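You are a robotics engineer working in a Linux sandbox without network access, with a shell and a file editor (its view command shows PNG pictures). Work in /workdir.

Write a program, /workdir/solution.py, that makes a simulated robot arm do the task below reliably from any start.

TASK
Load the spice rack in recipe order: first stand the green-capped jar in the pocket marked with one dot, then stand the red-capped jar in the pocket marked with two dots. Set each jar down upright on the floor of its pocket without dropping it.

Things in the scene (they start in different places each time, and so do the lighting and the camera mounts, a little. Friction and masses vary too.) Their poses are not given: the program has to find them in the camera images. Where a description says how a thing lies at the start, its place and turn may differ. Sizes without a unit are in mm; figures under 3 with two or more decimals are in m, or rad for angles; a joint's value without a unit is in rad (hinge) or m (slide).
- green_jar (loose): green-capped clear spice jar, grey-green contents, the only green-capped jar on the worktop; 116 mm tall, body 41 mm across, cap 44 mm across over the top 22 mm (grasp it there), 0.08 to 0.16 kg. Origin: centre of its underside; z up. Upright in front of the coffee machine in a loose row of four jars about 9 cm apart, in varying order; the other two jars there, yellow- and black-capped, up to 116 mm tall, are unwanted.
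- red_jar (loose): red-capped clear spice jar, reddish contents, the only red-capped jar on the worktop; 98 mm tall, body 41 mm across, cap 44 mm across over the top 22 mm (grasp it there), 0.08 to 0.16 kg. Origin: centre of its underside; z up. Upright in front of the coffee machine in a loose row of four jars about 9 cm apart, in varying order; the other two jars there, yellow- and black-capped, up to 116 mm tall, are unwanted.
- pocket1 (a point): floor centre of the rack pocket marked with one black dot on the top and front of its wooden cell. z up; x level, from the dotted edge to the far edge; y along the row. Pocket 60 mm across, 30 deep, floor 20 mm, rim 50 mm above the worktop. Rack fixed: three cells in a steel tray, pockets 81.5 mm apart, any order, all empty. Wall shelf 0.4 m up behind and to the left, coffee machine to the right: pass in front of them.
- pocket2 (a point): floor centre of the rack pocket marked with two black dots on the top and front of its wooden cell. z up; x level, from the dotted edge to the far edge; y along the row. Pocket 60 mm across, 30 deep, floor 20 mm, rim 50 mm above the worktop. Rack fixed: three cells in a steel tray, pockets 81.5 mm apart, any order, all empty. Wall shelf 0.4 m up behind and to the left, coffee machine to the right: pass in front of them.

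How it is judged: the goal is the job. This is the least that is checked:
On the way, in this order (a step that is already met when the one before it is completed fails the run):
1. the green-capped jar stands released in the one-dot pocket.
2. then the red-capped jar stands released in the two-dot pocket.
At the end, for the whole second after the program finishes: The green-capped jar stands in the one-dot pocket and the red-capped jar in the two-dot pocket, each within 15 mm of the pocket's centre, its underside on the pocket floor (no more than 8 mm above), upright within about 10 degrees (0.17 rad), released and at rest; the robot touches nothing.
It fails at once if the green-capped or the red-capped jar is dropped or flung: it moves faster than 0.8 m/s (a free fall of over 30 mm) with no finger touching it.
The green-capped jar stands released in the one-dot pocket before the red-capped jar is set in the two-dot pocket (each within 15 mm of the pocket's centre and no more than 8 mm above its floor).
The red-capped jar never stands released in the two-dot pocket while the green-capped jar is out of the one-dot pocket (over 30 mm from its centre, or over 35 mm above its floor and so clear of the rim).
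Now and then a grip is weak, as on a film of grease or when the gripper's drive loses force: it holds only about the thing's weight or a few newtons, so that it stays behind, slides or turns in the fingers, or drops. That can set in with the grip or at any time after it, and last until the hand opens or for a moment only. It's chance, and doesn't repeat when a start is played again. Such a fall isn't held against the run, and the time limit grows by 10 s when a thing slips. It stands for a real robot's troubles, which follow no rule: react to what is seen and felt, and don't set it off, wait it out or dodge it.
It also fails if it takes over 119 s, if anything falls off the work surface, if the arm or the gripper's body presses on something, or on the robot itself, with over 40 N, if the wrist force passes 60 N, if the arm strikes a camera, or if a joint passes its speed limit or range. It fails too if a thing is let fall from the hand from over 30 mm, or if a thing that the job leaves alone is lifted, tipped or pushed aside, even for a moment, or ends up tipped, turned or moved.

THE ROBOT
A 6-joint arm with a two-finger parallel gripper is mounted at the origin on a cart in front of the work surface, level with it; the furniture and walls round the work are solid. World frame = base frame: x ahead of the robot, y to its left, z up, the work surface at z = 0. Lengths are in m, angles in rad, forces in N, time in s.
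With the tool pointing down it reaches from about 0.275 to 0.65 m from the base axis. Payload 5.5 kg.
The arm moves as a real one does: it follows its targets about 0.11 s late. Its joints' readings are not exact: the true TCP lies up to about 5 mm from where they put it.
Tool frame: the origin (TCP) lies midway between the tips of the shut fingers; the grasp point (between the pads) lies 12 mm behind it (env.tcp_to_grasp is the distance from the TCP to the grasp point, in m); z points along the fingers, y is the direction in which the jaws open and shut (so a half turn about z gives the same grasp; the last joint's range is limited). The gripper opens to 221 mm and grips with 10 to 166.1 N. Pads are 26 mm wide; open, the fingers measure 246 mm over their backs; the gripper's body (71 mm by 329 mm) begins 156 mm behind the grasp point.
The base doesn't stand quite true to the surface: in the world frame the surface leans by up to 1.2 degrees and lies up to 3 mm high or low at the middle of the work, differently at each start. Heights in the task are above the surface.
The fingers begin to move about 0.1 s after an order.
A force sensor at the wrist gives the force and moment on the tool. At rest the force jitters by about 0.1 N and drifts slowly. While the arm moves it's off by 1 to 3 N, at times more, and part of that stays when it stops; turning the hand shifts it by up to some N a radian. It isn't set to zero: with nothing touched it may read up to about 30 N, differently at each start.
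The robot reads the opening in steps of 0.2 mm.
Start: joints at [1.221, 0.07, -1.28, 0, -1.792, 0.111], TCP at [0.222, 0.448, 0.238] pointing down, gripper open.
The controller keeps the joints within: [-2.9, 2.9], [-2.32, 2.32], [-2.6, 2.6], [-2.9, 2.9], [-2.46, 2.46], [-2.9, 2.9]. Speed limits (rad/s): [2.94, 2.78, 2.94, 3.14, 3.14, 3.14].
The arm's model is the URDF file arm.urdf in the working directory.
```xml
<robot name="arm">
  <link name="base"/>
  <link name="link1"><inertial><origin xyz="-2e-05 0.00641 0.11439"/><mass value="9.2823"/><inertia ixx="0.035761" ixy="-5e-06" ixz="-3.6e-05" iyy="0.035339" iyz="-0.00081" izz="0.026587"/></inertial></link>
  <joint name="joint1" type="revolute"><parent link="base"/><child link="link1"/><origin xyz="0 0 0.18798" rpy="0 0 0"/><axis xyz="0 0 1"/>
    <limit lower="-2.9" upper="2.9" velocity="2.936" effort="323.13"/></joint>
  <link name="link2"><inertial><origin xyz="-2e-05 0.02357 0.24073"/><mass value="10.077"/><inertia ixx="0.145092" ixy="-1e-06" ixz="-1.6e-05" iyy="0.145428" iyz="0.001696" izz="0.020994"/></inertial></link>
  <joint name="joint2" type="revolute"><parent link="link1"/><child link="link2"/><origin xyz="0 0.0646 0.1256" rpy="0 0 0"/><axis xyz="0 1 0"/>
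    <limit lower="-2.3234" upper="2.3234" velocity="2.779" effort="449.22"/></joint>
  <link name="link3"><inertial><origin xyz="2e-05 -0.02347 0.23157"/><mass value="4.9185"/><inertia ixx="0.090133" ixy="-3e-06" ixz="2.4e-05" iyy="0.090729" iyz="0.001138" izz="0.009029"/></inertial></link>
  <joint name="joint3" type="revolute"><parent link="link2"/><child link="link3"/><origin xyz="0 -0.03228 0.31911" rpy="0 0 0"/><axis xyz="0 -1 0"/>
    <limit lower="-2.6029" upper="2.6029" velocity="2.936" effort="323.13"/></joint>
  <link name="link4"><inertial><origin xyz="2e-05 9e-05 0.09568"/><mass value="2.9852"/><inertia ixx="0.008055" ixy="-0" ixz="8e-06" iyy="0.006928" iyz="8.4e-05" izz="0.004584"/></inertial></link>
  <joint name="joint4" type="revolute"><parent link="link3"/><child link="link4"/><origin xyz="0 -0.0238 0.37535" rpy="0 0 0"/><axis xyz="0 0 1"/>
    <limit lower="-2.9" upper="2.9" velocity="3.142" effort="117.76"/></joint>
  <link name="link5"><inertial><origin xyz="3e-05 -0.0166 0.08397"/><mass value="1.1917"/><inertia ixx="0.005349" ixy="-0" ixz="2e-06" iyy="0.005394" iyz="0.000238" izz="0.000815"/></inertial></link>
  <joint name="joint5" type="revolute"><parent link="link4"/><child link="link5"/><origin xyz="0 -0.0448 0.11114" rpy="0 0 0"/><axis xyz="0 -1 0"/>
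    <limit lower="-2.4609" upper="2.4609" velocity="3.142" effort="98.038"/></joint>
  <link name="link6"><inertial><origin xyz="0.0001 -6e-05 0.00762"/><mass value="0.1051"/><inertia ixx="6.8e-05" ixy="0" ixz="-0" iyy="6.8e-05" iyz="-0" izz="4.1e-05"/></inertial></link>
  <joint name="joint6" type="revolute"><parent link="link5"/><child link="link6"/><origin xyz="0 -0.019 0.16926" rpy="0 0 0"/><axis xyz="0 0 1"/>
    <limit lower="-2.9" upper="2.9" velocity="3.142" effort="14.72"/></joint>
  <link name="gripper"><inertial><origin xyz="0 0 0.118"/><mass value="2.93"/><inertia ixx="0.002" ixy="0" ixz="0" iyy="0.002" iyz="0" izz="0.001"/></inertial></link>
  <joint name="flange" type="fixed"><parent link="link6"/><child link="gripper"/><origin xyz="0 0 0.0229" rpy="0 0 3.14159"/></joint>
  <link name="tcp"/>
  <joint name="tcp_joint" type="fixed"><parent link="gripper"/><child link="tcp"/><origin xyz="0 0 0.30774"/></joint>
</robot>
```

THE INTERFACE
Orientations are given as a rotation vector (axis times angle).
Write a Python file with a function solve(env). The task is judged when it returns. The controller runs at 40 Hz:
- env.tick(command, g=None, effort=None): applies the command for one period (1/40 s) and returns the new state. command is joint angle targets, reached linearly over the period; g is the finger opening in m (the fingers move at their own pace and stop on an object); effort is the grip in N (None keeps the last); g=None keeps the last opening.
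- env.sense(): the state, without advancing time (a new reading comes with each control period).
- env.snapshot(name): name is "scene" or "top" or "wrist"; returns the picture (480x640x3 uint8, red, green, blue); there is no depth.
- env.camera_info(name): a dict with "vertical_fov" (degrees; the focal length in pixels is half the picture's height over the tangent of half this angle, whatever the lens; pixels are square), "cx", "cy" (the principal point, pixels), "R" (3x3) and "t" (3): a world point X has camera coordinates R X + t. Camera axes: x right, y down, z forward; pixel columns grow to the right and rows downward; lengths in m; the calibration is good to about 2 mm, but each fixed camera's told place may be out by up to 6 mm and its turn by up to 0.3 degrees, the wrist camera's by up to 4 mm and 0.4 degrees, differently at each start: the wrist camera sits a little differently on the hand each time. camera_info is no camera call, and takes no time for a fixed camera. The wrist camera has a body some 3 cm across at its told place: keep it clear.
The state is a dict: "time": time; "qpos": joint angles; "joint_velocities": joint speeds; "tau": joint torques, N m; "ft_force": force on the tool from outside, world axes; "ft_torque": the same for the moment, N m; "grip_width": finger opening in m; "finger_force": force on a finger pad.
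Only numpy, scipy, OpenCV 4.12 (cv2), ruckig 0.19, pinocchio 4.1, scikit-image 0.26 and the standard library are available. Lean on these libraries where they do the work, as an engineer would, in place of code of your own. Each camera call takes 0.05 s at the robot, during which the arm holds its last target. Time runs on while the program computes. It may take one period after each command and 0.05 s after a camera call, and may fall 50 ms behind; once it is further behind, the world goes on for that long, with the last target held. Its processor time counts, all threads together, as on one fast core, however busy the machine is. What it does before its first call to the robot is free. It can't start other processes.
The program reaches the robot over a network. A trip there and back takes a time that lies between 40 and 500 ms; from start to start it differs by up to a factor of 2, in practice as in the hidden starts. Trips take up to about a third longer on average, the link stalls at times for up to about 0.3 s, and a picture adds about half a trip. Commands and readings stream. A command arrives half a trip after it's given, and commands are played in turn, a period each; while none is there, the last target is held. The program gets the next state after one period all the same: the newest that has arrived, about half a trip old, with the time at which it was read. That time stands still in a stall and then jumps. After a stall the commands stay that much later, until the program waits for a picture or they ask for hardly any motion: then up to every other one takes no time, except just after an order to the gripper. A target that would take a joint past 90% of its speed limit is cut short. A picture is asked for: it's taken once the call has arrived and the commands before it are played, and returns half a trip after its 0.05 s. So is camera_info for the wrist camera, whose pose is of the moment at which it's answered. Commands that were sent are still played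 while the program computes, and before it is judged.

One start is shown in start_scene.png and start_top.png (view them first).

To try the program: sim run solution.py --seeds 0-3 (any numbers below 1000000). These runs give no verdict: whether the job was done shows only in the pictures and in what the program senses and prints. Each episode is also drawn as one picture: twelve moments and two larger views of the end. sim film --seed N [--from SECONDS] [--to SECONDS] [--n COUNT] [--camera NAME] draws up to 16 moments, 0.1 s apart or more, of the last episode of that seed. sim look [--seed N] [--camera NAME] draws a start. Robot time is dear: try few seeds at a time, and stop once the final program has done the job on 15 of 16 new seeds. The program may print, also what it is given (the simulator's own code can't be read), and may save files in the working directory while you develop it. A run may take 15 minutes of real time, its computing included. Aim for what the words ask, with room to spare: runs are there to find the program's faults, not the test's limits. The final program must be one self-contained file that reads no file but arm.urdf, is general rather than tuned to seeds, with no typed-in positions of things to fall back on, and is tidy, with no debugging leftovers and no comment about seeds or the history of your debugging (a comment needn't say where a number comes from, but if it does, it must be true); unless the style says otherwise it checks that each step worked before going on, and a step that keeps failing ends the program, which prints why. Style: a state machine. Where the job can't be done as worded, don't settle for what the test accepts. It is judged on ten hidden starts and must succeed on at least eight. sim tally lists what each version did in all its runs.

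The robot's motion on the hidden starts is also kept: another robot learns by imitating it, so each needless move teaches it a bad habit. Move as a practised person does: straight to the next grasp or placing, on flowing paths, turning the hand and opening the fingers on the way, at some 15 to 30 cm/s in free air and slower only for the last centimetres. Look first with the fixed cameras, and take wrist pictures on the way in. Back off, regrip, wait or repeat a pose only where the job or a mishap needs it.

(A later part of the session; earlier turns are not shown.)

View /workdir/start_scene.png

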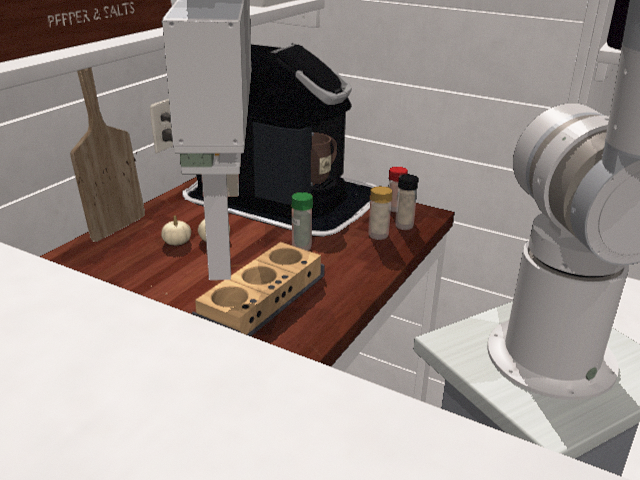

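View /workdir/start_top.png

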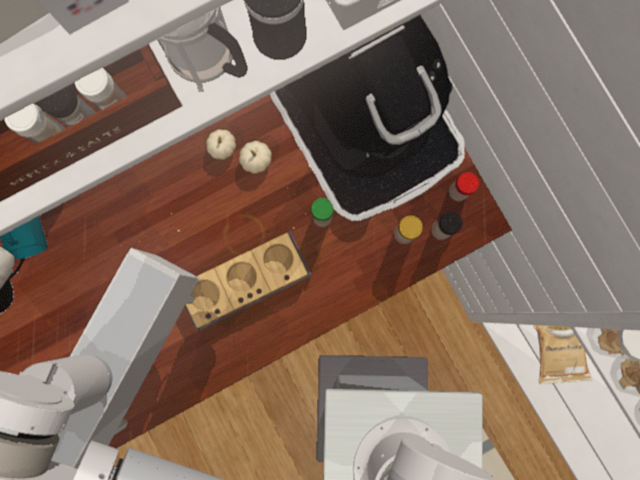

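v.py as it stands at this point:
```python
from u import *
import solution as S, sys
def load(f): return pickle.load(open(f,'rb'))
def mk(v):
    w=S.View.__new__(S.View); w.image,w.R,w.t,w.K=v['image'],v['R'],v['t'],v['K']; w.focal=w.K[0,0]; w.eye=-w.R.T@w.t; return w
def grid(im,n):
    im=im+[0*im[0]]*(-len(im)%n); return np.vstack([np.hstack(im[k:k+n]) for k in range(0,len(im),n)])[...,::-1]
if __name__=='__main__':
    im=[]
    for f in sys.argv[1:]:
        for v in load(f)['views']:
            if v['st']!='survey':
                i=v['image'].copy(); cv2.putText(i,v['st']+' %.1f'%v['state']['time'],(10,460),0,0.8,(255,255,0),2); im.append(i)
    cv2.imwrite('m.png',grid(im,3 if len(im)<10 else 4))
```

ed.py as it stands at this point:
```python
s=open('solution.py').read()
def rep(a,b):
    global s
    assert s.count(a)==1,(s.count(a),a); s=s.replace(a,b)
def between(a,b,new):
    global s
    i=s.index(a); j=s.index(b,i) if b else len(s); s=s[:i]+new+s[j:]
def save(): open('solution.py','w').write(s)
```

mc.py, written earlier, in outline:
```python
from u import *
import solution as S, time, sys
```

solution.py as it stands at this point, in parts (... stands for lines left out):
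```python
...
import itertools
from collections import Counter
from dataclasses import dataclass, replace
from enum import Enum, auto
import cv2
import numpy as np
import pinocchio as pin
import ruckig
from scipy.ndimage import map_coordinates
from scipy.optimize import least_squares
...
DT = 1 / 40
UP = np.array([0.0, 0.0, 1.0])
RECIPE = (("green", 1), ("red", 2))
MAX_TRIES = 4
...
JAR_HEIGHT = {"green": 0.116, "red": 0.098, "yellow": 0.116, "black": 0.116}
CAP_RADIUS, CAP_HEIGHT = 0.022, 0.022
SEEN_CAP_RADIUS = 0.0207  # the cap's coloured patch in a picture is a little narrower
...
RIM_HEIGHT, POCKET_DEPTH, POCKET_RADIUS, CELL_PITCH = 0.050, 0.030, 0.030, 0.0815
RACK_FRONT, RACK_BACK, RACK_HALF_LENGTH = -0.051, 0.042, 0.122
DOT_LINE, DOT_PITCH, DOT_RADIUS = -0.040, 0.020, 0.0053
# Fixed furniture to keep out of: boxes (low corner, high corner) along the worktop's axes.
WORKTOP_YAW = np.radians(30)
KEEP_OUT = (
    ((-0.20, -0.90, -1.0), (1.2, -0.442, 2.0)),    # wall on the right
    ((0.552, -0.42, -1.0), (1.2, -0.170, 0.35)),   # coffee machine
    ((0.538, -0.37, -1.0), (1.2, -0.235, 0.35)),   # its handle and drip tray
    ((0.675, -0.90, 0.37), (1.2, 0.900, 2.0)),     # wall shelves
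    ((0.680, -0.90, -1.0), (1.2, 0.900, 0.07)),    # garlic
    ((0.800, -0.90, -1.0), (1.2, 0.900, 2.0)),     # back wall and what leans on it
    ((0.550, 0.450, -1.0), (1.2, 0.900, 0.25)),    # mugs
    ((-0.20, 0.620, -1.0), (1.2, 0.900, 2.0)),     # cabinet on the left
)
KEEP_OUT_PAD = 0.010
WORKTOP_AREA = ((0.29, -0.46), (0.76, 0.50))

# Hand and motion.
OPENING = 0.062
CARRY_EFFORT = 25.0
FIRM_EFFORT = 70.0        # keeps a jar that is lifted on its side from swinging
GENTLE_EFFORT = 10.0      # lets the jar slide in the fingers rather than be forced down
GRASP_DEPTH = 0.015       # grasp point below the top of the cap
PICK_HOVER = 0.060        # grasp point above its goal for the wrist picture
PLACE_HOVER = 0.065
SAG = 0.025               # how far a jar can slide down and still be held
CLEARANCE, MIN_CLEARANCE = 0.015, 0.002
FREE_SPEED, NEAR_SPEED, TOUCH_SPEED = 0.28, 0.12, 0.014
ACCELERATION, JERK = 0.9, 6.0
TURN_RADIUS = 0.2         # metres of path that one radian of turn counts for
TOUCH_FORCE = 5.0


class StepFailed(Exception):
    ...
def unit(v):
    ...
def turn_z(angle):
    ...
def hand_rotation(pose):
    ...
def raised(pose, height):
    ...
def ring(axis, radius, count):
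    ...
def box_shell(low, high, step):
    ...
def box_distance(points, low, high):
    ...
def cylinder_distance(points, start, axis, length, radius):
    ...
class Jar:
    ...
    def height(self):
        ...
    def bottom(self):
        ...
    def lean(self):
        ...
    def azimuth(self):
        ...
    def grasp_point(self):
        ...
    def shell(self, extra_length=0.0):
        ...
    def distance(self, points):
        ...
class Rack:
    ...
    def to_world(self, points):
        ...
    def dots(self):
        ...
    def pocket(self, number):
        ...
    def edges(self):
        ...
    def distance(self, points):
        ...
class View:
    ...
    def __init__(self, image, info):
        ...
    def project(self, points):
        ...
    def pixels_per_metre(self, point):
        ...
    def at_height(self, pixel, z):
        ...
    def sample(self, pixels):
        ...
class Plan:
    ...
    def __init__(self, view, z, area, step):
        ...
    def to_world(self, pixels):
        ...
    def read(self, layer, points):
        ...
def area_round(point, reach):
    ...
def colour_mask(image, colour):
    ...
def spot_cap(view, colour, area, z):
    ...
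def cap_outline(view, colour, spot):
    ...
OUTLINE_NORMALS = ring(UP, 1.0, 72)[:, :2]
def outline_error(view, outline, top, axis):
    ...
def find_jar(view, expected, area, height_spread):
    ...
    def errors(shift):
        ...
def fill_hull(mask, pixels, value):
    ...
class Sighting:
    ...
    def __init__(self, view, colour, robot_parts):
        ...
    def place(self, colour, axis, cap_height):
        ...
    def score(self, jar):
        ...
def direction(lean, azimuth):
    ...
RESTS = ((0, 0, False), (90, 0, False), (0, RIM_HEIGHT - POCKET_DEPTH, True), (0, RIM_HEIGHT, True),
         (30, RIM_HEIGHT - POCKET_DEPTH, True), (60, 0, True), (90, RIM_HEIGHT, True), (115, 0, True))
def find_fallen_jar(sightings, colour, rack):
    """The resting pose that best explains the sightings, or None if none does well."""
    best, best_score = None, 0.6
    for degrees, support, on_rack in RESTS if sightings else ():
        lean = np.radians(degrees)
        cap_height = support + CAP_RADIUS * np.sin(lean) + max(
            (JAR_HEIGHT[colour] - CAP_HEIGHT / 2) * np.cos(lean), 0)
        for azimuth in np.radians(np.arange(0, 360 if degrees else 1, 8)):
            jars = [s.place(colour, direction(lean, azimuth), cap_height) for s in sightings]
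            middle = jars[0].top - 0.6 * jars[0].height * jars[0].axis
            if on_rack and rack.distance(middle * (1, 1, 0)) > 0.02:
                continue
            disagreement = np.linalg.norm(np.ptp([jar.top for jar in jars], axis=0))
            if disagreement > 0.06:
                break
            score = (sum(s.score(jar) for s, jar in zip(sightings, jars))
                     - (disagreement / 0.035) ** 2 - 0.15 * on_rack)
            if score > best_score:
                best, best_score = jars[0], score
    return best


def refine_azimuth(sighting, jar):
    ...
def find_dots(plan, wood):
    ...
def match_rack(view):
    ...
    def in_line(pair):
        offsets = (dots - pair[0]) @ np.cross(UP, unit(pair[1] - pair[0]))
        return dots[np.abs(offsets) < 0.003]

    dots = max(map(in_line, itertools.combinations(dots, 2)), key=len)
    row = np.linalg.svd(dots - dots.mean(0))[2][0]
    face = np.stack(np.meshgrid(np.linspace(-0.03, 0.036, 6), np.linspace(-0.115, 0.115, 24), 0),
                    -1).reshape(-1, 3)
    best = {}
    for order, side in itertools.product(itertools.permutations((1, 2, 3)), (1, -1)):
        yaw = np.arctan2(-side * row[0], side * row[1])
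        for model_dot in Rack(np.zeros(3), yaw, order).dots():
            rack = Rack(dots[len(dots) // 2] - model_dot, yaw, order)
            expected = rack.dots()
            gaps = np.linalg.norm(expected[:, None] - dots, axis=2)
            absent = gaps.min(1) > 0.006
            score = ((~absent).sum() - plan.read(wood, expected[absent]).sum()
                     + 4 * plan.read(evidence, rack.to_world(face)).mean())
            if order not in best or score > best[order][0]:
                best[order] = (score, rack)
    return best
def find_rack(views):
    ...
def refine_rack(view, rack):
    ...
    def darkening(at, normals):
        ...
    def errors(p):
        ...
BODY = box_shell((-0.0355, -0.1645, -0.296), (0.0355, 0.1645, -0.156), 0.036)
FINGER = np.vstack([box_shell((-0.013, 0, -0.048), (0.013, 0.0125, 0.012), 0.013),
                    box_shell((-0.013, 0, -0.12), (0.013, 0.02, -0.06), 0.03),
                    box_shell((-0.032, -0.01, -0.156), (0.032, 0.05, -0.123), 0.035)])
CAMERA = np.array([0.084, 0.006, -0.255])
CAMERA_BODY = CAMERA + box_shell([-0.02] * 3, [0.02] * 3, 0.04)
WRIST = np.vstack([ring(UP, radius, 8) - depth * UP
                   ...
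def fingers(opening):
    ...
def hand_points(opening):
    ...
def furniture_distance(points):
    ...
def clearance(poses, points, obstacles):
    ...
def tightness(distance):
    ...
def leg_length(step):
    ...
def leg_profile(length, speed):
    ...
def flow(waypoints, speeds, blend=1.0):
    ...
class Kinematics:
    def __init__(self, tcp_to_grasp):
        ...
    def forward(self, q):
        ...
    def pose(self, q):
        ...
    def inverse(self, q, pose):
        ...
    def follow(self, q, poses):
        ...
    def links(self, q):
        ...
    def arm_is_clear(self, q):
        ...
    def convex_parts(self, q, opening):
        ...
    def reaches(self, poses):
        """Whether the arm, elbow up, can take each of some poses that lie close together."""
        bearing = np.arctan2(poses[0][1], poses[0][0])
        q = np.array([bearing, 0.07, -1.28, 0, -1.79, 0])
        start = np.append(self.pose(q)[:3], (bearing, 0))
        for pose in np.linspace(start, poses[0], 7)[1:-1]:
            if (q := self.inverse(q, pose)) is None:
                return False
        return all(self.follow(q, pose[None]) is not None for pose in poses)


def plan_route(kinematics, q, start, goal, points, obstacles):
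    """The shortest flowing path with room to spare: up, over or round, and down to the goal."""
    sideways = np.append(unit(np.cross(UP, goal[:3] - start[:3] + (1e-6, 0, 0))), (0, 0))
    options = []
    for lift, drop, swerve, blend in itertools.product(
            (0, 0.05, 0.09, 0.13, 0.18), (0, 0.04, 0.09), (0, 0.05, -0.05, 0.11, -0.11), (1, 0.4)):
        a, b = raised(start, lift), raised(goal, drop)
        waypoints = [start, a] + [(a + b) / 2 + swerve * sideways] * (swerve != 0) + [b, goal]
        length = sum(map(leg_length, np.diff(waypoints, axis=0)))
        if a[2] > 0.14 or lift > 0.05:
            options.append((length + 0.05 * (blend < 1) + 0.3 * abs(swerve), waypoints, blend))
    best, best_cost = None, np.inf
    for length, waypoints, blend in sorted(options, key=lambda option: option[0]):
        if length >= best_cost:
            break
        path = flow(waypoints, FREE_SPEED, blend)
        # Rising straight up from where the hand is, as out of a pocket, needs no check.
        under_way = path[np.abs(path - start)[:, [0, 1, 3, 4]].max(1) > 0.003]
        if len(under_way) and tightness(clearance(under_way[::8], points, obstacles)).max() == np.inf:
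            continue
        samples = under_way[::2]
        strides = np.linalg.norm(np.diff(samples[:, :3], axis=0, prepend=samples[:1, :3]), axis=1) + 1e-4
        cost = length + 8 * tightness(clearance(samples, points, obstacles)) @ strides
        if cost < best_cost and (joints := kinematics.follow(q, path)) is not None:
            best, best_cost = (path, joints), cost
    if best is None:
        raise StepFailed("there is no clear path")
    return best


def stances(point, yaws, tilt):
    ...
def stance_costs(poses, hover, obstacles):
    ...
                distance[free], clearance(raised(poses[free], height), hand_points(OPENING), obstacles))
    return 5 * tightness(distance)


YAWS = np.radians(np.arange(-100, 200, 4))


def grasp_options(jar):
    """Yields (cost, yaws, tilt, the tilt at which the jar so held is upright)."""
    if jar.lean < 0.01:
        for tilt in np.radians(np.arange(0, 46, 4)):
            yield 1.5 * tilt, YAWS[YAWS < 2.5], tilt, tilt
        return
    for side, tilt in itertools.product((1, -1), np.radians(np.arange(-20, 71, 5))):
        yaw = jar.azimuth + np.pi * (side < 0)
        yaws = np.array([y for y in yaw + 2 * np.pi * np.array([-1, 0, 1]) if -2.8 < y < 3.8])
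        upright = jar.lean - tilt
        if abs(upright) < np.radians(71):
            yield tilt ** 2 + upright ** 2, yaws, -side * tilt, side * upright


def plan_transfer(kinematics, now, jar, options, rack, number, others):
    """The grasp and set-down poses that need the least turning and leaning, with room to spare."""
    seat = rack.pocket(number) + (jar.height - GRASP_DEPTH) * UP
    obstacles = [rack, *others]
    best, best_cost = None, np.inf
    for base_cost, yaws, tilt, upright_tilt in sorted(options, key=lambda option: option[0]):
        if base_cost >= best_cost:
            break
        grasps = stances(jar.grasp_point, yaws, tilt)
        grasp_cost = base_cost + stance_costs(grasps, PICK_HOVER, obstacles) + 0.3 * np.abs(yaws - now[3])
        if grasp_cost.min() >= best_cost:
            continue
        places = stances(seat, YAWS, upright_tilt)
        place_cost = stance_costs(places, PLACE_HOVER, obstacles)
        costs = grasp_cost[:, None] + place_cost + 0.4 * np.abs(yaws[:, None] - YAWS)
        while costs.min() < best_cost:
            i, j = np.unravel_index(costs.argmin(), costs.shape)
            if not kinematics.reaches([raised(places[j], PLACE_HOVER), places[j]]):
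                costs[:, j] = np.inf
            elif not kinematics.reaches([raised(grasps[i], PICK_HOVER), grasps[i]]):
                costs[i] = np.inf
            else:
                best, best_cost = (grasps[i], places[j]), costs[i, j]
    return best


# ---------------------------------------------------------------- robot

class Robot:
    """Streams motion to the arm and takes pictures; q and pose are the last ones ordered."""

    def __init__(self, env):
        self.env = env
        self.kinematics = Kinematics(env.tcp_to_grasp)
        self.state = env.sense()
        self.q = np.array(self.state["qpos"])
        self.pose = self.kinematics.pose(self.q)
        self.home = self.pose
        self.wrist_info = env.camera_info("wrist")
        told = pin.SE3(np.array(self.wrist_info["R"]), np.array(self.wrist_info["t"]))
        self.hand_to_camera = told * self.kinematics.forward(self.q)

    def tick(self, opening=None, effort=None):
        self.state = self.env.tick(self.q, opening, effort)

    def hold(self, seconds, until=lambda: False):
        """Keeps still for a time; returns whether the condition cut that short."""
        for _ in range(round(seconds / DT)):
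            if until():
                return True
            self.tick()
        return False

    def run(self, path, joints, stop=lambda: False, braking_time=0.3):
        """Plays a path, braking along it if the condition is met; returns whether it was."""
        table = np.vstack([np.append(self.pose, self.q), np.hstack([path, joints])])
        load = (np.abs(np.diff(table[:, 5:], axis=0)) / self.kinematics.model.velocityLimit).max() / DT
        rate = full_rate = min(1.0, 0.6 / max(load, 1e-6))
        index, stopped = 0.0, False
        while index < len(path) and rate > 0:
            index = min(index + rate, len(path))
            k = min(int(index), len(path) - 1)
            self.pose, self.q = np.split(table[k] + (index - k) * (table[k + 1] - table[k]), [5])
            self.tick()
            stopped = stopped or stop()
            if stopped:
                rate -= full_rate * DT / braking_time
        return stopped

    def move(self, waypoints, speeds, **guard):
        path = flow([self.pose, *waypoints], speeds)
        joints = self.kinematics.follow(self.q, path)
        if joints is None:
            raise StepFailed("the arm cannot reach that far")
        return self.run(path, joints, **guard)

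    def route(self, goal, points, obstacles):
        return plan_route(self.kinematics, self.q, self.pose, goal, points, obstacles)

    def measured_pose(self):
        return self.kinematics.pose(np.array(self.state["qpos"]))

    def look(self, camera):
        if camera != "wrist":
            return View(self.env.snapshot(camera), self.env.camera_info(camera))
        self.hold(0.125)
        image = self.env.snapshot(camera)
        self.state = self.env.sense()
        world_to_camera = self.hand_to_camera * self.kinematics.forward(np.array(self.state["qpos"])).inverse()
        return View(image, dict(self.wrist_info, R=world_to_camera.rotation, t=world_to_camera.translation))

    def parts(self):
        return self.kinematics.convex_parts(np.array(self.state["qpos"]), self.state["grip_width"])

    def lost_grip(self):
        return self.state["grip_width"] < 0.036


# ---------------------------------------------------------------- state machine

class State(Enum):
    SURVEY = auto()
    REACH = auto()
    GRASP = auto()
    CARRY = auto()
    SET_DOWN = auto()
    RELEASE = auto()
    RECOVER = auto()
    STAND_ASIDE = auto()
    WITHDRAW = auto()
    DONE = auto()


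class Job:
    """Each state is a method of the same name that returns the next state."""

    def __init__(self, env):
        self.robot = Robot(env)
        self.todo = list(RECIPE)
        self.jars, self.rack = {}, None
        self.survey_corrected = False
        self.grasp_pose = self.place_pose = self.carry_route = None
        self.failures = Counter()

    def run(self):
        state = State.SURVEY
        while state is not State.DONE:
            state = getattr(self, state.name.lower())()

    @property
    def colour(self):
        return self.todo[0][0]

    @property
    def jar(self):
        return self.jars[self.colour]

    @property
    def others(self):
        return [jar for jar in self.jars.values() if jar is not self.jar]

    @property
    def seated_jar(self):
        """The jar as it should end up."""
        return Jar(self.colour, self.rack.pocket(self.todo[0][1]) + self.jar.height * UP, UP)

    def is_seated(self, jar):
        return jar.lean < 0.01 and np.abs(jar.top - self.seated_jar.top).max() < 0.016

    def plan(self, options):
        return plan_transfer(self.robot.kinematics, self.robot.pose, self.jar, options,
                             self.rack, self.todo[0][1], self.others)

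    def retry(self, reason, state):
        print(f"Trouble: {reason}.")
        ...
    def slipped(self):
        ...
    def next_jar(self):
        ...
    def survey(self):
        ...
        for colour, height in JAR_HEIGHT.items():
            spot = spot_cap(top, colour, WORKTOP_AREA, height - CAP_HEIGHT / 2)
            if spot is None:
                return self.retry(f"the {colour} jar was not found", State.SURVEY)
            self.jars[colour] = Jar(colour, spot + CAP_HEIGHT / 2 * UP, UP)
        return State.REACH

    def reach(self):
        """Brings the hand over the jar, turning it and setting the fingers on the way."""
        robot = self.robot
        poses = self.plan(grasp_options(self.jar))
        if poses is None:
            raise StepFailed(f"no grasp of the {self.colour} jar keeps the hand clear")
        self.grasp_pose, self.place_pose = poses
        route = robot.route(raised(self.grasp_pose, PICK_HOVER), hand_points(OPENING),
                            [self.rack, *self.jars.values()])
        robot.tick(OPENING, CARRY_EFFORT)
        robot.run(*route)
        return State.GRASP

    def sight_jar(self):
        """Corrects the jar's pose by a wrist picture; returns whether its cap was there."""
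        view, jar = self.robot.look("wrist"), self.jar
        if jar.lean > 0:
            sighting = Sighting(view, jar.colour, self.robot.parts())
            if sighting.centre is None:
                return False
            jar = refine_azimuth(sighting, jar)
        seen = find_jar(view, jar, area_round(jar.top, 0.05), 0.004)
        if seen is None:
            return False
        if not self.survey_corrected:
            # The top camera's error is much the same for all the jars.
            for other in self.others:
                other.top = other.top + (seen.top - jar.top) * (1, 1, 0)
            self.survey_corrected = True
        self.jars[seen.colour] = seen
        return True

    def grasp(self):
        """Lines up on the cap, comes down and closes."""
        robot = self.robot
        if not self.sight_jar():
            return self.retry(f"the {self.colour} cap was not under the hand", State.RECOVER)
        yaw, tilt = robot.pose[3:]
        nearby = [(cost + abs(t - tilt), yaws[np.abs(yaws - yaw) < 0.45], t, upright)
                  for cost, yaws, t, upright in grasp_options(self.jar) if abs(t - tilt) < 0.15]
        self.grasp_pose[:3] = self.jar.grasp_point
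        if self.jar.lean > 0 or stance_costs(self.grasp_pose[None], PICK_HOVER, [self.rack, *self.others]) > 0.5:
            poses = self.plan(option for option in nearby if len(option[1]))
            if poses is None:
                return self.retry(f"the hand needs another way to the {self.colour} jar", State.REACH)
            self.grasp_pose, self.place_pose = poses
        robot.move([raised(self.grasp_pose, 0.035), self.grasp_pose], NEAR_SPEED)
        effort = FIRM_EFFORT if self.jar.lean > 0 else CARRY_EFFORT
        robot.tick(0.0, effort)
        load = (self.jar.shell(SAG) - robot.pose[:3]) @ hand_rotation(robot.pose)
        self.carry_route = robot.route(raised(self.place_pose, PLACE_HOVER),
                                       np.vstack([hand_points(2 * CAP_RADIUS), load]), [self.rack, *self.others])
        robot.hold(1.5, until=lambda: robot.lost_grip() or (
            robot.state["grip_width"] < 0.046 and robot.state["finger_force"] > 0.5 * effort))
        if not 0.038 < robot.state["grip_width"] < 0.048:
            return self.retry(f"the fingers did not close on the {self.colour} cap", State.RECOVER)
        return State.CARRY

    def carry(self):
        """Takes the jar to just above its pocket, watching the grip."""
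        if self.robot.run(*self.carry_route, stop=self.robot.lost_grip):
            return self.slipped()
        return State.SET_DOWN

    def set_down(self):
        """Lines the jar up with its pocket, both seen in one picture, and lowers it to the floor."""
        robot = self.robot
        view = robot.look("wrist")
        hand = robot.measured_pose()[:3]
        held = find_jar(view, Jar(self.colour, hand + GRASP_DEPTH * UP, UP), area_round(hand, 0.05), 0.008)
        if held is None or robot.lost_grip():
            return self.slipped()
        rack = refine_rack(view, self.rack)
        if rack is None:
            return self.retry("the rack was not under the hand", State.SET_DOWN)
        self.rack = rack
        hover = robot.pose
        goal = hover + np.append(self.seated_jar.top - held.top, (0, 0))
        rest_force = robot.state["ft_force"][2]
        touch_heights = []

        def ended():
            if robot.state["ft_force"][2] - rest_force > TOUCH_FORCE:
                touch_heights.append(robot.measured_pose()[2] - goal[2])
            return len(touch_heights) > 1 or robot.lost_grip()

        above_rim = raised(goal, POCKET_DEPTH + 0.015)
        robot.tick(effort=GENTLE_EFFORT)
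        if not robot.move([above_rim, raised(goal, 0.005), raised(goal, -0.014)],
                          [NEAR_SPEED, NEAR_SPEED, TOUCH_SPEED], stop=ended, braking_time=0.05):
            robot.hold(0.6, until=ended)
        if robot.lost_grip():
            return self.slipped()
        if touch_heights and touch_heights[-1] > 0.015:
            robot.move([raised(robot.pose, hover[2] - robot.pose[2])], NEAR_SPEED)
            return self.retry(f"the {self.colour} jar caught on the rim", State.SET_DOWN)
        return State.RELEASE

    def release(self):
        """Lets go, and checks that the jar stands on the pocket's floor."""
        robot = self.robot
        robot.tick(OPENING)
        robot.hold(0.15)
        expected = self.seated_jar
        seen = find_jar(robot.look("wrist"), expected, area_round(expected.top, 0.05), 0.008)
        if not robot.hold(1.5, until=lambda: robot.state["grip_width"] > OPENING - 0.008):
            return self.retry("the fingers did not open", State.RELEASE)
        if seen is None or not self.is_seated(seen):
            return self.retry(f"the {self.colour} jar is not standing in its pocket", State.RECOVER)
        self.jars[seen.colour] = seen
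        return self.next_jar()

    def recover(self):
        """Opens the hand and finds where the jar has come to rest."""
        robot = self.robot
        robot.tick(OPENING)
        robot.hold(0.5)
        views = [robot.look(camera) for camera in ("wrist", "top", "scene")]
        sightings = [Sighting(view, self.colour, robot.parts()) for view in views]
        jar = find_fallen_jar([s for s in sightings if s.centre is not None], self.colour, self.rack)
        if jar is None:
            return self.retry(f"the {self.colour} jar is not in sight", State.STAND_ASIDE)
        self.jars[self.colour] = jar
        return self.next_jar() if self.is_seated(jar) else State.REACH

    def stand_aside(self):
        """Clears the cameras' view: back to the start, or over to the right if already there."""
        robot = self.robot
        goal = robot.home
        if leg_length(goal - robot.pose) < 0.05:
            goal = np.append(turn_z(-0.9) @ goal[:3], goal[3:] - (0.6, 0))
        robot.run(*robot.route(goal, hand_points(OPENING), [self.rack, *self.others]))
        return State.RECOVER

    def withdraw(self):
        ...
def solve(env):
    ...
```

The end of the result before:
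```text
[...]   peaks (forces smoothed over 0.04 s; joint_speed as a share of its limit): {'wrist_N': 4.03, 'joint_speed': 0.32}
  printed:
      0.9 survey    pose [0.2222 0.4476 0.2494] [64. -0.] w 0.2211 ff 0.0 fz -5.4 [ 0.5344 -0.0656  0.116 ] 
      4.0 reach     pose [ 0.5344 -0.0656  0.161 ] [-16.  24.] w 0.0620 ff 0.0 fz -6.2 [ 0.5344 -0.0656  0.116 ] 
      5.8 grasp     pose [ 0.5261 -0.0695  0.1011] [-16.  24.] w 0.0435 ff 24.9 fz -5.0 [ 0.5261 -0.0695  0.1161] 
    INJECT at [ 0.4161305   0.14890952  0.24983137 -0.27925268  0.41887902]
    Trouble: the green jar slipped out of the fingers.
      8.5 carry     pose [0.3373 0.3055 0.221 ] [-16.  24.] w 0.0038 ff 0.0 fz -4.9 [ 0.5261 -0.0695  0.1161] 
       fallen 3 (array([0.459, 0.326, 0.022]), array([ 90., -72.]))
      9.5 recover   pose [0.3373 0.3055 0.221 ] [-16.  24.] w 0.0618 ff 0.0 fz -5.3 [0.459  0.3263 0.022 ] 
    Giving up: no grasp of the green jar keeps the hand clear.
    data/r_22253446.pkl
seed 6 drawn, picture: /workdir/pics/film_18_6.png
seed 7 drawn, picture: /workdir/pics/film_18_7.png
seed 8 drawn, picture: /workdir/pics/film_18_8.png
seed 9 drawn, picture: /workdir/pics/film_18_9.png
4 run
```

```bash
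cd /workdir; cat > rv.py <<'E'
from v import *
im=[]
for f in sys.argv[1:]:
    V=[v for v in load(f)['views'] if v['st']=='recover'][:3]
    im+=[v['image'] for v in V]
cv2.imwrite('m.png',grid(im,3))
E
python rv.py data/r_22253429.pkl data/r_22253414.pkl data/r_22253512.pkl data/r_22253446.pkl; sim film --seed 8 --from 5.6 --to 8.6 --n 16 --camera scene
```

View /workdir/m.png

```text
picture: /workdir/pics/part_0_8.png
```

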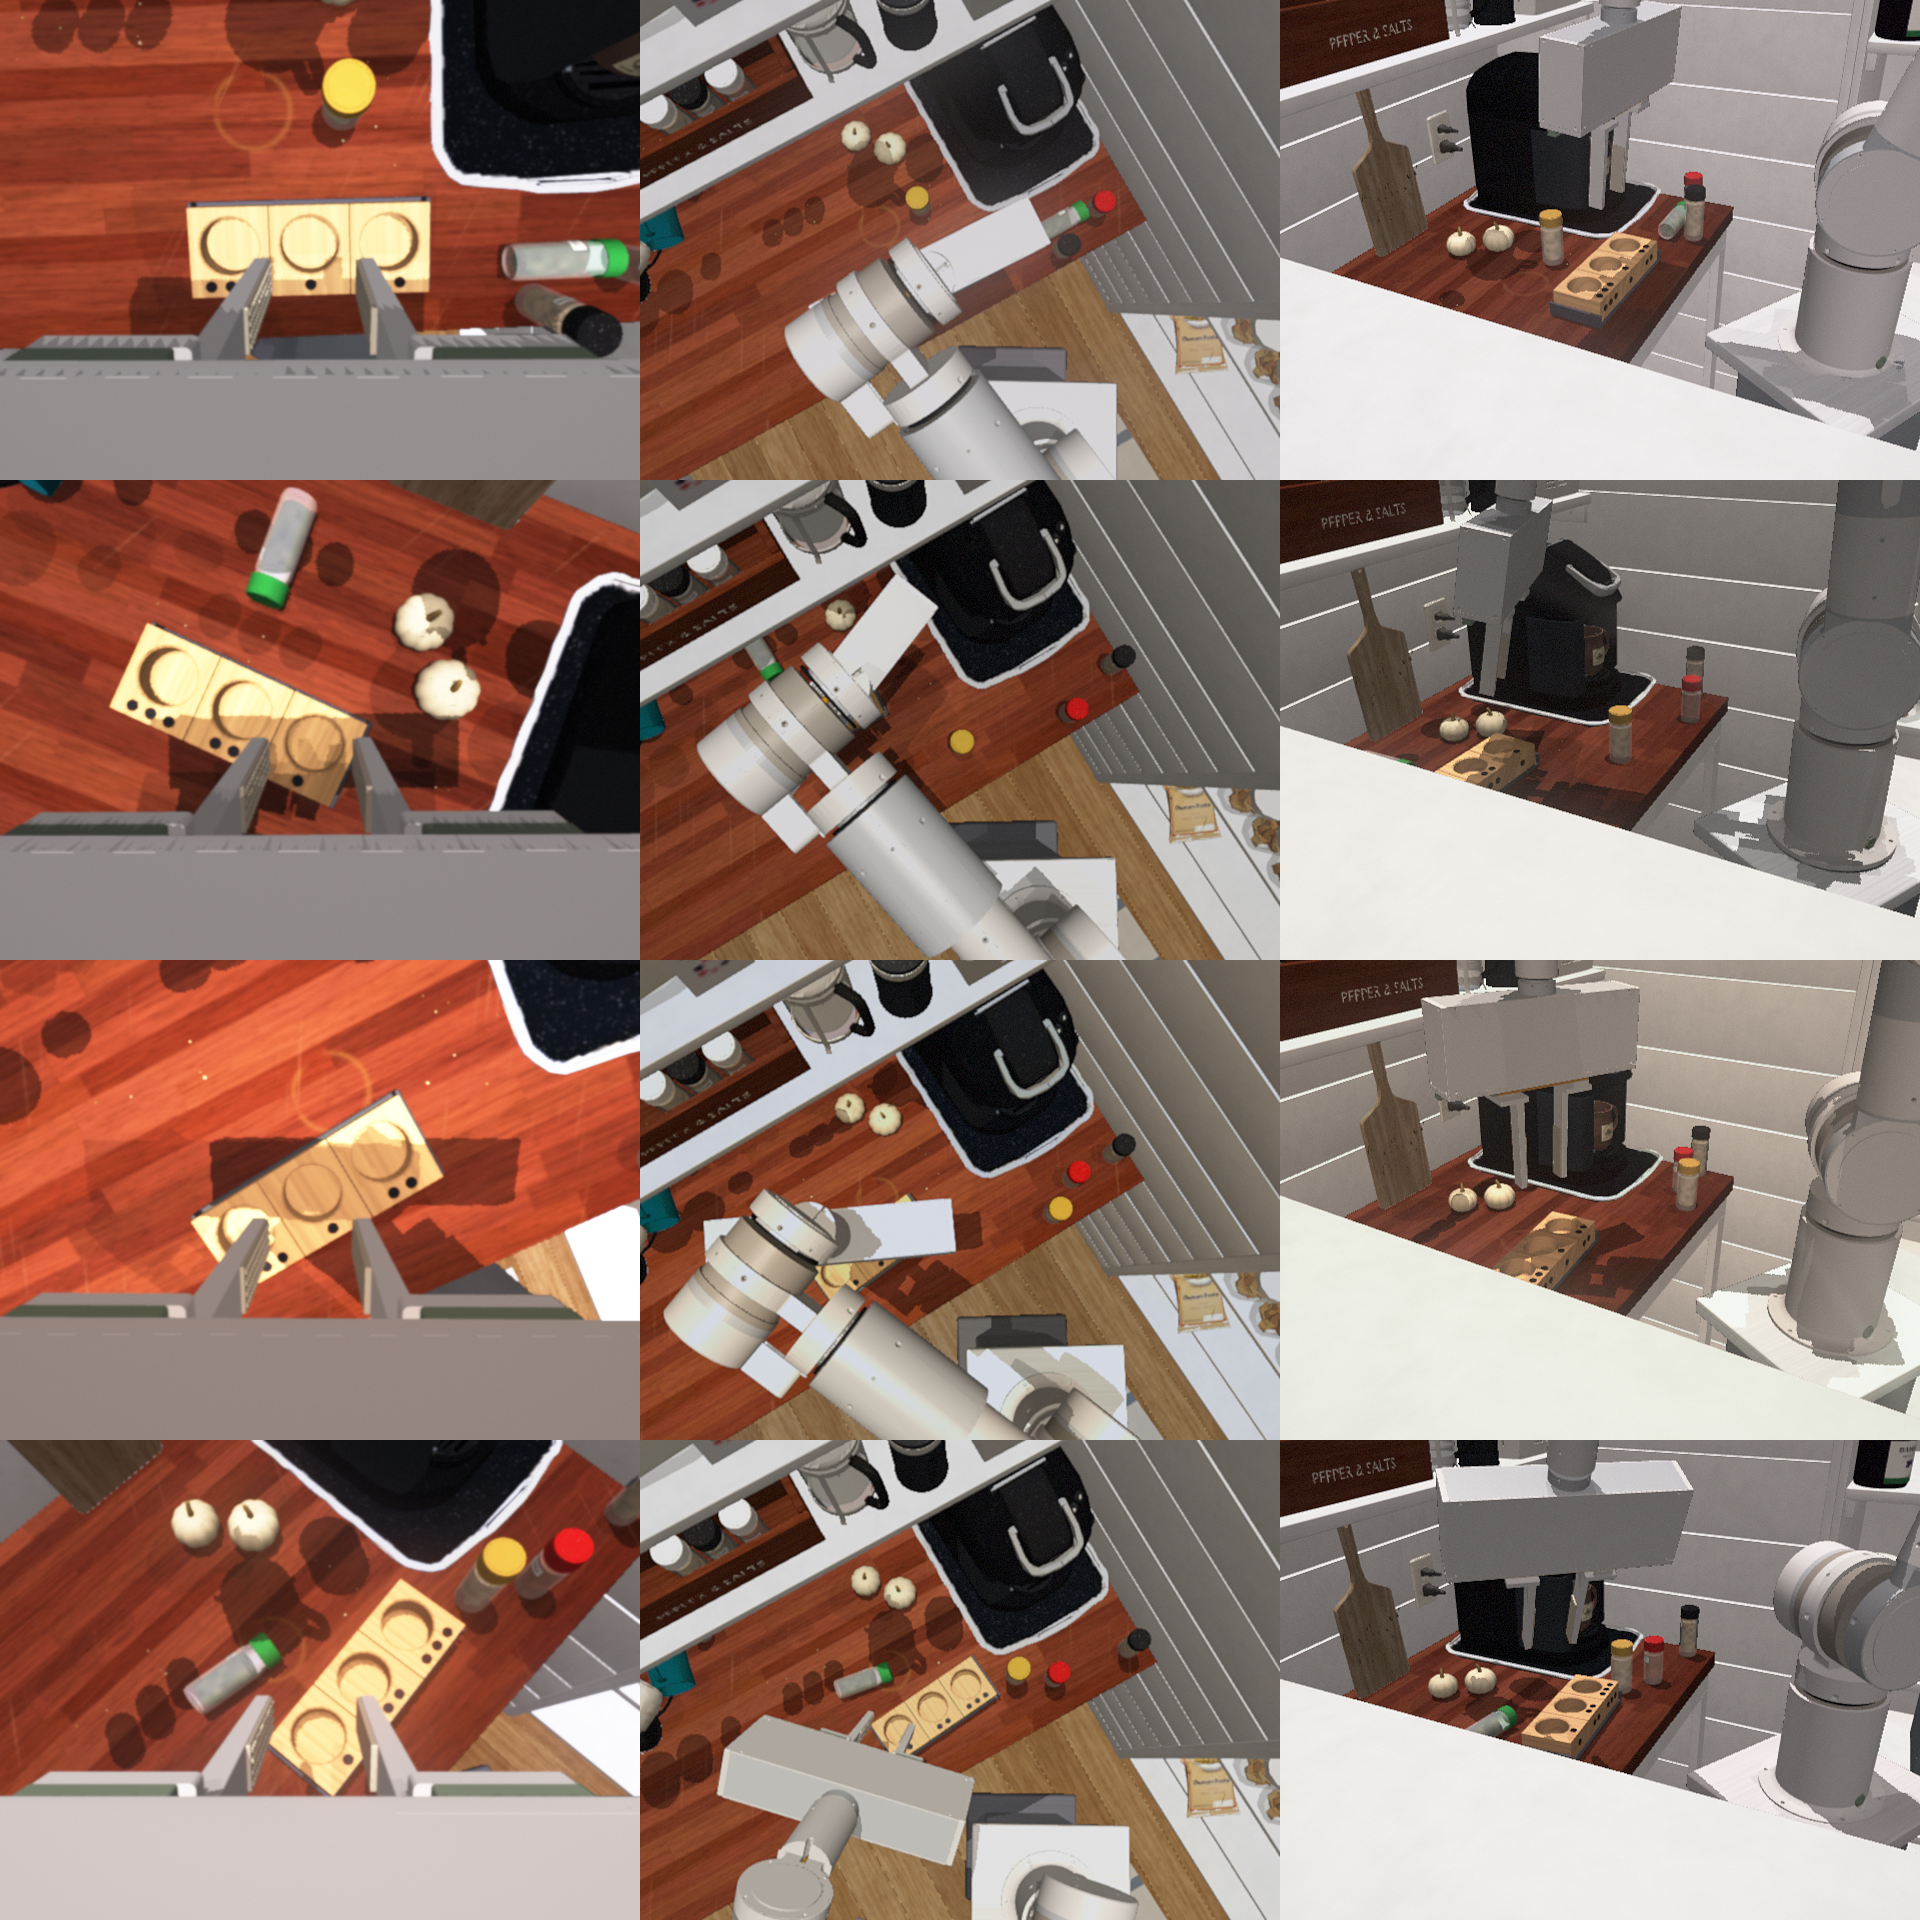

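```bash
cd /workdir; python - <<'E'
from ed import *
rep("""    ((0.680, -0.90, -1.0), (1.2, 0.900, 0.07)),    # garlic
    ((0.800,""","""    ((0.665, -0.08, -1.0), (1.2, 0.070, 0.07)),    # garlic
    ((0.800,""")
rep("""# cabinet on the left
""","""# cabinet on the left
    ((-0.50, -0.90, -1.0), (1.2, 0.900, -0.02)),   # worktop and cart, set low to let the fingertips down
""")
rep("(0.76, 0.50))","(0.80, 0.52))")
rep("PLACE_HOVER = 0.065","PLACE_HOVER = 0.058")
rep("SAG = 0.025               # how far a jar can slide down and still be held","SAG = 0.013               # allowance for a jar that slides down in the fingers")
rep("np.linspace(start, poses[0], 7)[1:-1]","np.linspace(start, poses[0], 10)[1:-1]")
between("def plan_route","    best, best_cost = None, np.inf\n    for length",'''def plan_route(kinematics, q, start, goal, points, obstacles):
    """The shortest flowing path with room to spare (up, over or round, down) and its joint angles, or None."""
    sideways = np.append(unit(np.cross(UP, goal[:3] - start[:3] + (1e-6, 0, 0))), (0, 0))
    lifts = [0, 0.05] + [lift for lift in goal[2] - start[2] + np.array([0, 0.035, 0.07, 0.11]) if lift > 0.06]
    options = []
    for lift, drop, swerve, blend in itertools.product(
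            lifts, (0, 0.035, 0.075), (0, 0.05, -0.05, 0.11, -0.11), (1, 0.4)):
        a, b = raised(start, lift), raised(goal, drop)
        waypoints = [start, a] + [(a + b) / 2 + swerve * sideways] * (swerve != 0) + [b, goal]
        length = sum(map(leg_length, np.diff(waypoints, axis=0)))
        if a[2] > 0.12 and (lift > 0 or start[2] > 0.14):
            options.append((length + 0.05 * (blend < 1) + max(a[2], b[2]), waypoints, blend))
''')
rep("""    if best is None:
        raise StepFailed("there is no clear path")
    return best
""","    return best\n")
rep("""        samples = under_way[::2]
""","""        samples = np.vstack([under_way[::2], goal])
""")
between("def grasp_options","# ---------------------------------------------------------------- robot",'''@dataclass(eq=False)
class Grip:
    """A way to hold a jar: a tilt of the hand, with the yaws that suit it."""
    cost: float
    yaws: np.ndarray
    tilt: float
    upright_tilt: float     # the hand's tilt when the jar, so held, stands upright


def grips_for(jar):
    """A standing jar is taken from any side; a fallen one with the jaws square to its axis."""
    if jar.lean == 0:
        return [Grip(1.5 * tilt, YAWS[YAWS < 2.5], tilt, tilt) for tilt in np.radians(np.arange(0, 46, 4))]
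    grips = []
    for side, slant in itertools.product((1, -1), np.radians(np.arange(0, 71, 6))):
        yaws = jar.azimuth + np.pi * (side < 0) + 2 * np.pi * np.array([-1, 0, 1])
        tilt, upright = -side * slant, side * (jar.lean - slant)
        if min(tilt, upright) > np.radians(-55) and upright < np.radians(91):
            grips.append(Grip(tilt ** 2 + upright ** 2, yaws[(yaws > -2.6) & (yaws < 3.7)], tilt, upright))
    return grips


def load_points(jar, grasp):
    """The closed hand and the jar that it takes hold of at a pose, in the tool's axes."""
    return np.vstack([hand_points(2 * CAP_RADIUS), (jar.shell(SAG) - grasp[:3]) @ hand_rotation(grasp)])


def best_transfer(kinematics, yaw_now, jar, grips, floor, obstacles):
    """The (grip, grasp pose, set-down pose) with least turning and leaning and room to spare, or None."""
    seat = floor + (jar.height - GRASP_DEPTH) * UP
    best, best_cost = None, np.inf
    for grip in sorted(grips, key=lambda grip: grip.cost):
        if grip.cost >= best_cost or not len(grip.yaws):
            continue
        grasps = stances(jar.grasp_point, grip.yaws, grip.tilt)
        grasp_cost = grip.cost + stance_costs(grasps, PICK_HOVER, obstacles) + 0.3 * np.abs(grip.yaws - yaw_now)
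        if grasp_cost.min() >= best_cost:
            continue
        places = stances(seat, YAWS, grip.upright_tilt)
        costs = (grasp_cost[:, None] + stance_costs(places, PLACE_HOVER, obstacles)
                 + 0.4 * np.abs(grip.yaws[:, None] - YAWS))
        while costs.min() < best_cost:
            i, j = np.unravel_index(costs.argmin(), costs.shape)
            if not kinematics.reaches([raised(grasps[i], PICK_HOVER), grasps[i]]):
                costs[i] = np.inf
            elif not kinematics.reaches([raised(places[j], PLACE_HOVER), places[j]]):
                costs[:, j] = np.inf
            else:
                best, best_cost = (grip, grasps[i], places[j]), costs[i, j]
    return best


@dataclass
class Transfer:
    """The plan for one pick and place."""
    floor: np.ndarray       # where the jar is to stand
    grasp: np.ndarray
    place: np.ndarray
    approach: tuple         # the route to the hover above the grasp


def plan_transfer(kinematics, q, pose, jar, grips, floor, obstacles):
    """The best transfer for which there are routes to the jar and on to where it goes, or None."""
    grips = list(grips)
    while found := best_transfer(kinematics, pose[3], jar, grips, floor, obstacles):
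        grip, grasp, place = found
        approach = plan_route(kinematics, q, pose, raised(grasp, PICK_HOVER), hand_points(OPENING), [jar, *obstacles])
        at_jar = None if approach is None else kinematics.follow(approach[1][-1], grasp[None])
        if at_jar is not None and plan_route(kinematics, at_jar[0], grasp, raised(place, PLACE_HOVER),
                                             load_points(jar, grasp), obstacles):
            return Transfer(floor, grasp, place, approach)
        grips.remove(grip)
    return None


def free_spots(near, obstacles):
    """Open places on the worktop where a jar can be stood, the nearest first."""
    grid = np.stack(np.meshgrid(np.arange(0.37, 0.6, 0.07), np.arange(-0.2, 0.45, 0.08), 0), -1)
    spots = grid.reshape(-1, 3) @ turn_z(WORKTOP_YAW).T
    room = np.min([furniture_distance(spots + 0.2 * UP)] + [o.distance(spots) for o in obstacles], 0)
    return sorted(spots[room > 0.06], key=lambda spot: np.linalg.norm(spot - near))[:10]


''')
rep("    SET_DOWN = auto()\n","    SET_DOWN = auto()\n    STAND_UP = auto()\n")
rep("        self.grasp_pose = self.place_pose = self.carry_route = None\n","        self.transfer = self.carry_route = None\n        self.to_pocket = True\n")
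rep('''    @property
    def seated_jar''','''    @property
    def obstacles(self):
        return [self.rack, *self.others]

    @property
    def seated_jar''')
rep("jar.lean < 0.01 and","jar.lean == 0 and")
between("    def plan(self","    def retry",'''    def plan(self, grips, floor):
        robot = self.robot
        return plan_transfer(robot.kinematics, robot.q, robot.pose, self.jar, grips, floor, self.obstacles)

''')
between("    def reach(self","    def sight_jar",'''    def reach(self):
        """Brings the hand over the jar, turning it and setting the fingers on the way.

        A fallen jar that cannot go straight to its pocket is first to be stood on the worktop.
        """
        grips = grips_for(self.jar)
        self.transfer = self.plan([grip for grip in grips if abs(grip.upright_tilt) < MAX_POCKET_TILT],
                                  self.seated_jar.bottom)
        self.to_pocket = self.transfer is not None
        if not self.to_pocket and self.jar.lean > 0:
            plans = (self.plan(grips, spot) for spot in free_spots(self.jar.top, self.obstacles))
            self.transfer = next(filter(None, plans), None)
        if self.transfer is None:
            raise StepFailed(f"no grasp of the {self.colour} jar keeps the hand clear")
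        self.robot.tick(OPENING)
        self.robot.run(*self.transfer.approach)
        return State.GRASP

''')
rep("CLEARANCE, MIN_CLEARANCE =","MAX_POCKET_TILT = 0.8     # leaning further, the wrist camera loses sight of the rack\nCLEARANCE, MIN_CLEARANCE =")
rep("""        if seen is None:
            return False
        if not self.survey""","""        if seen is None or abs(seen.top[2] - jar.top[2]) > 0.025:
            return False
        if not self.survey""")
between("    def grasp(self","    def release",'''    def grasp(self):
        """Lines up on the cap, comes down and closes."""
        robot = self.robot
        if not self.sight_jar():
            return self.retry(f"the {self.colour} cap was not under the hand", State.RECOVER)
        self.transfer.grasp[:3] = self.jar.grasp_point
        if self.jar.lean > 0 or stance_costs(self.transfer.grasp[None], PICK_HOVER, self.obstacles)[0] > 0.5:
            yaw, tilt = robot.pose[3:]
            grips = [replace(grip, cost=abs(grip.tilt - tilt), yaws=grip.yaws[np.abs(grip.yaws - yaw) < 0.45])
                     for grip in grips_for(self.jar) if abs(grip.tilt - tilt) < 0.15]
            found = best_transfer(robot.kinematics, yaw, self.jar, grips, self.transfer.floor, self.obstacles)
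            if found is None:
                return self.retry(f"the hand needs another way to the {self.colour} jar", State.REACH)
            _, self.transfer.grasp, self.transfer.place = found
        robot.move([raised(self.transfer.grasp, 0.035), self.transfer.grasp], NEAR_SPEED)
        effort = FIRM_EFFORT if self.jar.lean > 0 else CARRY_EFFORT
        robot.tick(0.0, effort)
        self.carry_route = robot.route(raised(self.transfer.place, PLACE_HOVER),
                                       load_points(self.jar, robot.pose), self.obstacles)

        def gripping():
            return 0.038 < robot.state["grip_width"] < 0.046 and robot.state["finger_force"] > 0.4 * effort

        robot.hold(1.5, until=lambda: gripping() or robot.lost_grip())
        if not gripping():
            return self.retry(f"the fingers did not get a firm hold of the {self.colour} cap", State.RECOVER)
        if self.carry_route is None:
            return self.retry(f"there is no clear path for the {self.colour} jar", State.RECOVER)
        return State.CARRY

    def carry(self):
        """Takes the jar to just above where it goes, watching the grip."""
        if self.robot.run(*self.carry_route, stop=self.robot.lost_grip):
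            return self.slipped()
        return State.SET_DOWN if self.to_pocket else State.STAND_UP

    def lower(self, goal, doubt):
        """Comes straight down to about the goal until the jar touches; returns how far above it that was."""
        robot = self.robot
        rest_force = robot.state["ft_force"][2]
        touch_heights = []

        def ended():
            if robot.state["ft_force"][2] - rest_force > TOUCH_FORCE:
                touch_heights.append(robot.measured_pose()[2] - goal[2])
            return len(touch_heights) > 1 or robot.lost_grip()

        robot.tick(effort=GENTLE_EFFORT)
        waypoints = [raised(goal, POCKET_DEPTH + 0.015), raised(goal, doubt), raised(goal, -doubt - 0.009)]
        if not robot.move(waypoints, [NEAR_SPEED, NEAR_SPEED, TOUCH_SPEED], stop=ended, braking_time=0.05):
            robot.hold(0.6, until=ended)
        return touch_heights[-1] if touch_heights else 0.0

    def set_down(self):
        """Lines the jar up with its pocket, both seen in one picture, and lowers it to the floor."""
        robot = self.robot
        view = robot.look("wrist")
        hand = robot.measured_pose()[:3]
        held = find_jar(view, Jar(self.colour, hand + GRASP_DEPTH * UP, UP), area_round(hand, 0.05), 0.008)
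        if robot.lost_grip():
            return self.slipped()
        rack = refine_rack(view, self.rack)
        if held is None or rack is None:
            return self.retry(f"the {self.colour} jar and the rack were not both in sight", State.SET_DOWN)
        self.rack = rack
        hover_height = robot.pose[2]
        touch_height = self.lower(robot.pose + np.append(self.seated_jar.top - held.top, (0, 0)), 0.005)
        if robot.lost_grip():
            return self.slipped()
        if touch_height > POCKET_DEPTH / 2:
            robot.move([raised(robot.pose, hover_height - robot.pose[2])], NEAR_SPEED)
            return self.retry(f"the {self.colour} jar caught on the rim", State.SET_DOWN)
        return State.RELEASE

    def stand_up(self):
        """Stands a jar that had fallen on the worktop, to be taken again from above."""
        robot = self.robot
        robot.hold(0.5)
        self.lower(self.transfer.place, 0.012)
        if robot.lost_grip():
            return self.slipped()
        robot.tick(OPENING)
        if not robot.hold(1.5, until=robot.is_open):
            return self.retry("the fingers did not open", State.RECOVER)
        self.jars[self.colour] = Jar(self.colour, self.transfer.floor + self.jar.height * UP, UP)
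        return State.REACH

''')
rep("""until=lambda: robot.state["grip_width"] > OPENING - 0.008""","until=robot.is_open")
rep("""    def lost_grip""","""    def is_open(self):
        return self.state["grip_width"] > OPENING - 0.008

    def lost_grip""")
rep("""        robot.run(*robot.route(goal, hand_points(OPENING), [self.rack, *self.others]))
""","""        route = robot.route(goal, hand_points(OPENING), self.obstacles)
        if route is None:
            raise StepFailed("there is no clear path out of the cameras' way")
        robot.run(*route)
""")
save()
E
cat > mc2.py <<'E'
from mc import *
from collections import Counter
res=Counter(); TT=[]
for n in range(int(sys.argv[2])):
    rack,J=scene(); c='green'; others=[j for j in J.values() if j.colour!=c]; obs=[rack,*others]
    if sys.argv[3]=='lie':
      while 1:
        ax=S.direction(np.pi/2,rng.uniform(-np.pi,np.pi)); mid=np.array([rng.uniform(.35,.7),rng.uniform(-.3,.4),.022])@RC
        jar=S.Jar(c,mid+.058*ax,ax); sh=jar.shell()
        if min(o.distance(sh).min() for o in obs)>0 and S.furniture_distance(sh+.03*S.UP).min()>0 and (sh@RC.T)[:,0].min()>.31: break
    else: jar=J[c]
    pose=k.pose(q0); t=time.process_time(); G=S.grips_for(jar)
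    r=S.plan_transfer(k,q0,pose,jar,[g for g in G if abs(g.upright_tilt)<.8],rack.pocket(1),obs); kind='direct'
    if r is None and jar.lean>0:
        r=next(filter(None,(S.plan_transfer(k,q0,pose,jar,G,sp,obs) for sp in S.free_spots(jar.top,obs))),None); kind='stand'
    if r is None:
        ok=[(round(np.degrees(g.tilt)),) for g in G if len(g.yaws) and np.isfinite(S.stance_costs(S.stances(jar.grasp_point,g.yaws,g.tilt),.06,obs)).any()]
        kind='none' if ok else 'nostance'; print(kind,(RC@jar.top)[:2],round(np.degrees(jar.azimuth)-30),round(min(o.distance(jar.grasp_point) for o in obs),3),np.ravel(ok))
    res[kind]+=1; TT.append(time.process_time()-t)
print(res,np.percentile(TT,[50,90,100]))
E
export OMP_NUM_THREADS=1; python mc2.py 0 200 up > o1 & python mc2.py 1 80 lie; wait; cat o1
```

```text
nostance [0.5913 0.3035] -181 0.045 []
nostance [0.5957 0.2462] -46 0.057 []
nostance [0.6486 0.1962] 131 0.122 []
nostance [0.5556 0.3392] 147 0.101 []
nostance [0.535  0.2915] -15 0.064 []
none [ 0.5226 -0.058 ] 79 0.091 [-36 -42 -48 -54  36  42  48  54]
nostance [0.6564 0.2057] -26 0.178 []
nostance [0.6025 0.0862] -129 0.124 []
nostance [ 0.6364 -0.0146] -2 0.056 []
nostance [0.6373 0.3193] 22 0.102 []
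none [0.602  0.0816] 105 0.1 [-36 -42 -48  36  42  48]
nostance [ 0.6481 -0.0002] -1 0.049 []
nostance [0.692  0.1852] 7 0.165 []
nostance [0.6675 0.1425] -75 0.143 []
nostance [ 0.4412 -0.067 ] -21 0.031 []
nostance [0.5042 0.4406] 127 0.185 []
none [ 0.5246 -0.0896] -205 0.108 [ -6 -12 -18 -24 -30 -36 -42  36  42]
nostance [0.711  0.2228] -35 0.181 []
nostance [0.6058 0.2081] -11 0.095 []
nostance [ 0.3569 -0.3425] -126 0.046 []
nostance [0.6036 0.3295] 119 0.162 []
nostance [0.6672 0.1928] -58 0.155 []
nostance [0.6395 0.4226] 124 0.121 []
nostance [ 0.6191 -0.13  ] -95 0.119 []
nostance [0.6338 0.3854] 65 0.134 []
nostance [0.6284 0.2857] -20 0.115 []
none [0.424  0.2773] -139 0.07 [  0  -6 -12 -18 -24 -30 -36  36]
none [0.5698 0.1908] 99 0.059 [-36  36  42]
none [0.525  0.1113] 91 0.055 [-36 -42 -48  36  42  48]
nostance [ 0.4138 -0.0642] 43 0.053 []
nostance [0.7066 0.417 ] 65 0.273 []
nostance [ 0.5157 -0.197 ] 14 0.06 []
nostance [0.4102 0.2976] -182 0.023 []
nostance [0.4961 0.2841] -206 0.038 []
nostance [0.6209 0.4152] 61 0.187 []
none [ 0.4781 -0.1398] 70 0.083 [-36 -42  36  42]
nostance [ 0.3818 -0.1599] -92 0.077 []
none [0.4964 0.0345] -125 0.047 [ 0 -6]
nostance [ 0.5869 -0.0349] 13 0.107 []
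none [0.6111 0.3218] -155 0.132 [-24 -30 -36 -42 -48 -54  36  42  48  54  60]
nostance [0.6465 0.2423] 122 0.165 []
nostance [ 0.4293 -0.1491] -139 0.035 []
nostance [0.6607 0.3985] 14 0.172 []
nostance [ 0.433  -0.2854] -101 0.052 []
nostance [0.6831 0.3285] 1 0.109 []
nostance [ 0.534  -0.1204] -144 0.087 []
nostance [0.637  0.1861] 28 0.165 []
nostance [ 0.615 -0.115] -5 0.112 []
nostance [0.6427 0.249 ] 125 0.084 []
nostance [0.3886 0.3141] -188 0.046 []
nostance [0.4967 0.1832] 129 0.038 []
nostance [0.5458 0.349 ] 7 0.076 []
nostance [0.7347 0.2716] -8 0.199 []
Counter({'nostance': 44, 'stand': 21, 'none': 9, 'direct': 6}) [ 0.0612  3.7058 20.3122]
Counter({'direct': 200}) [0.0642 0.1417 0.2178]
```

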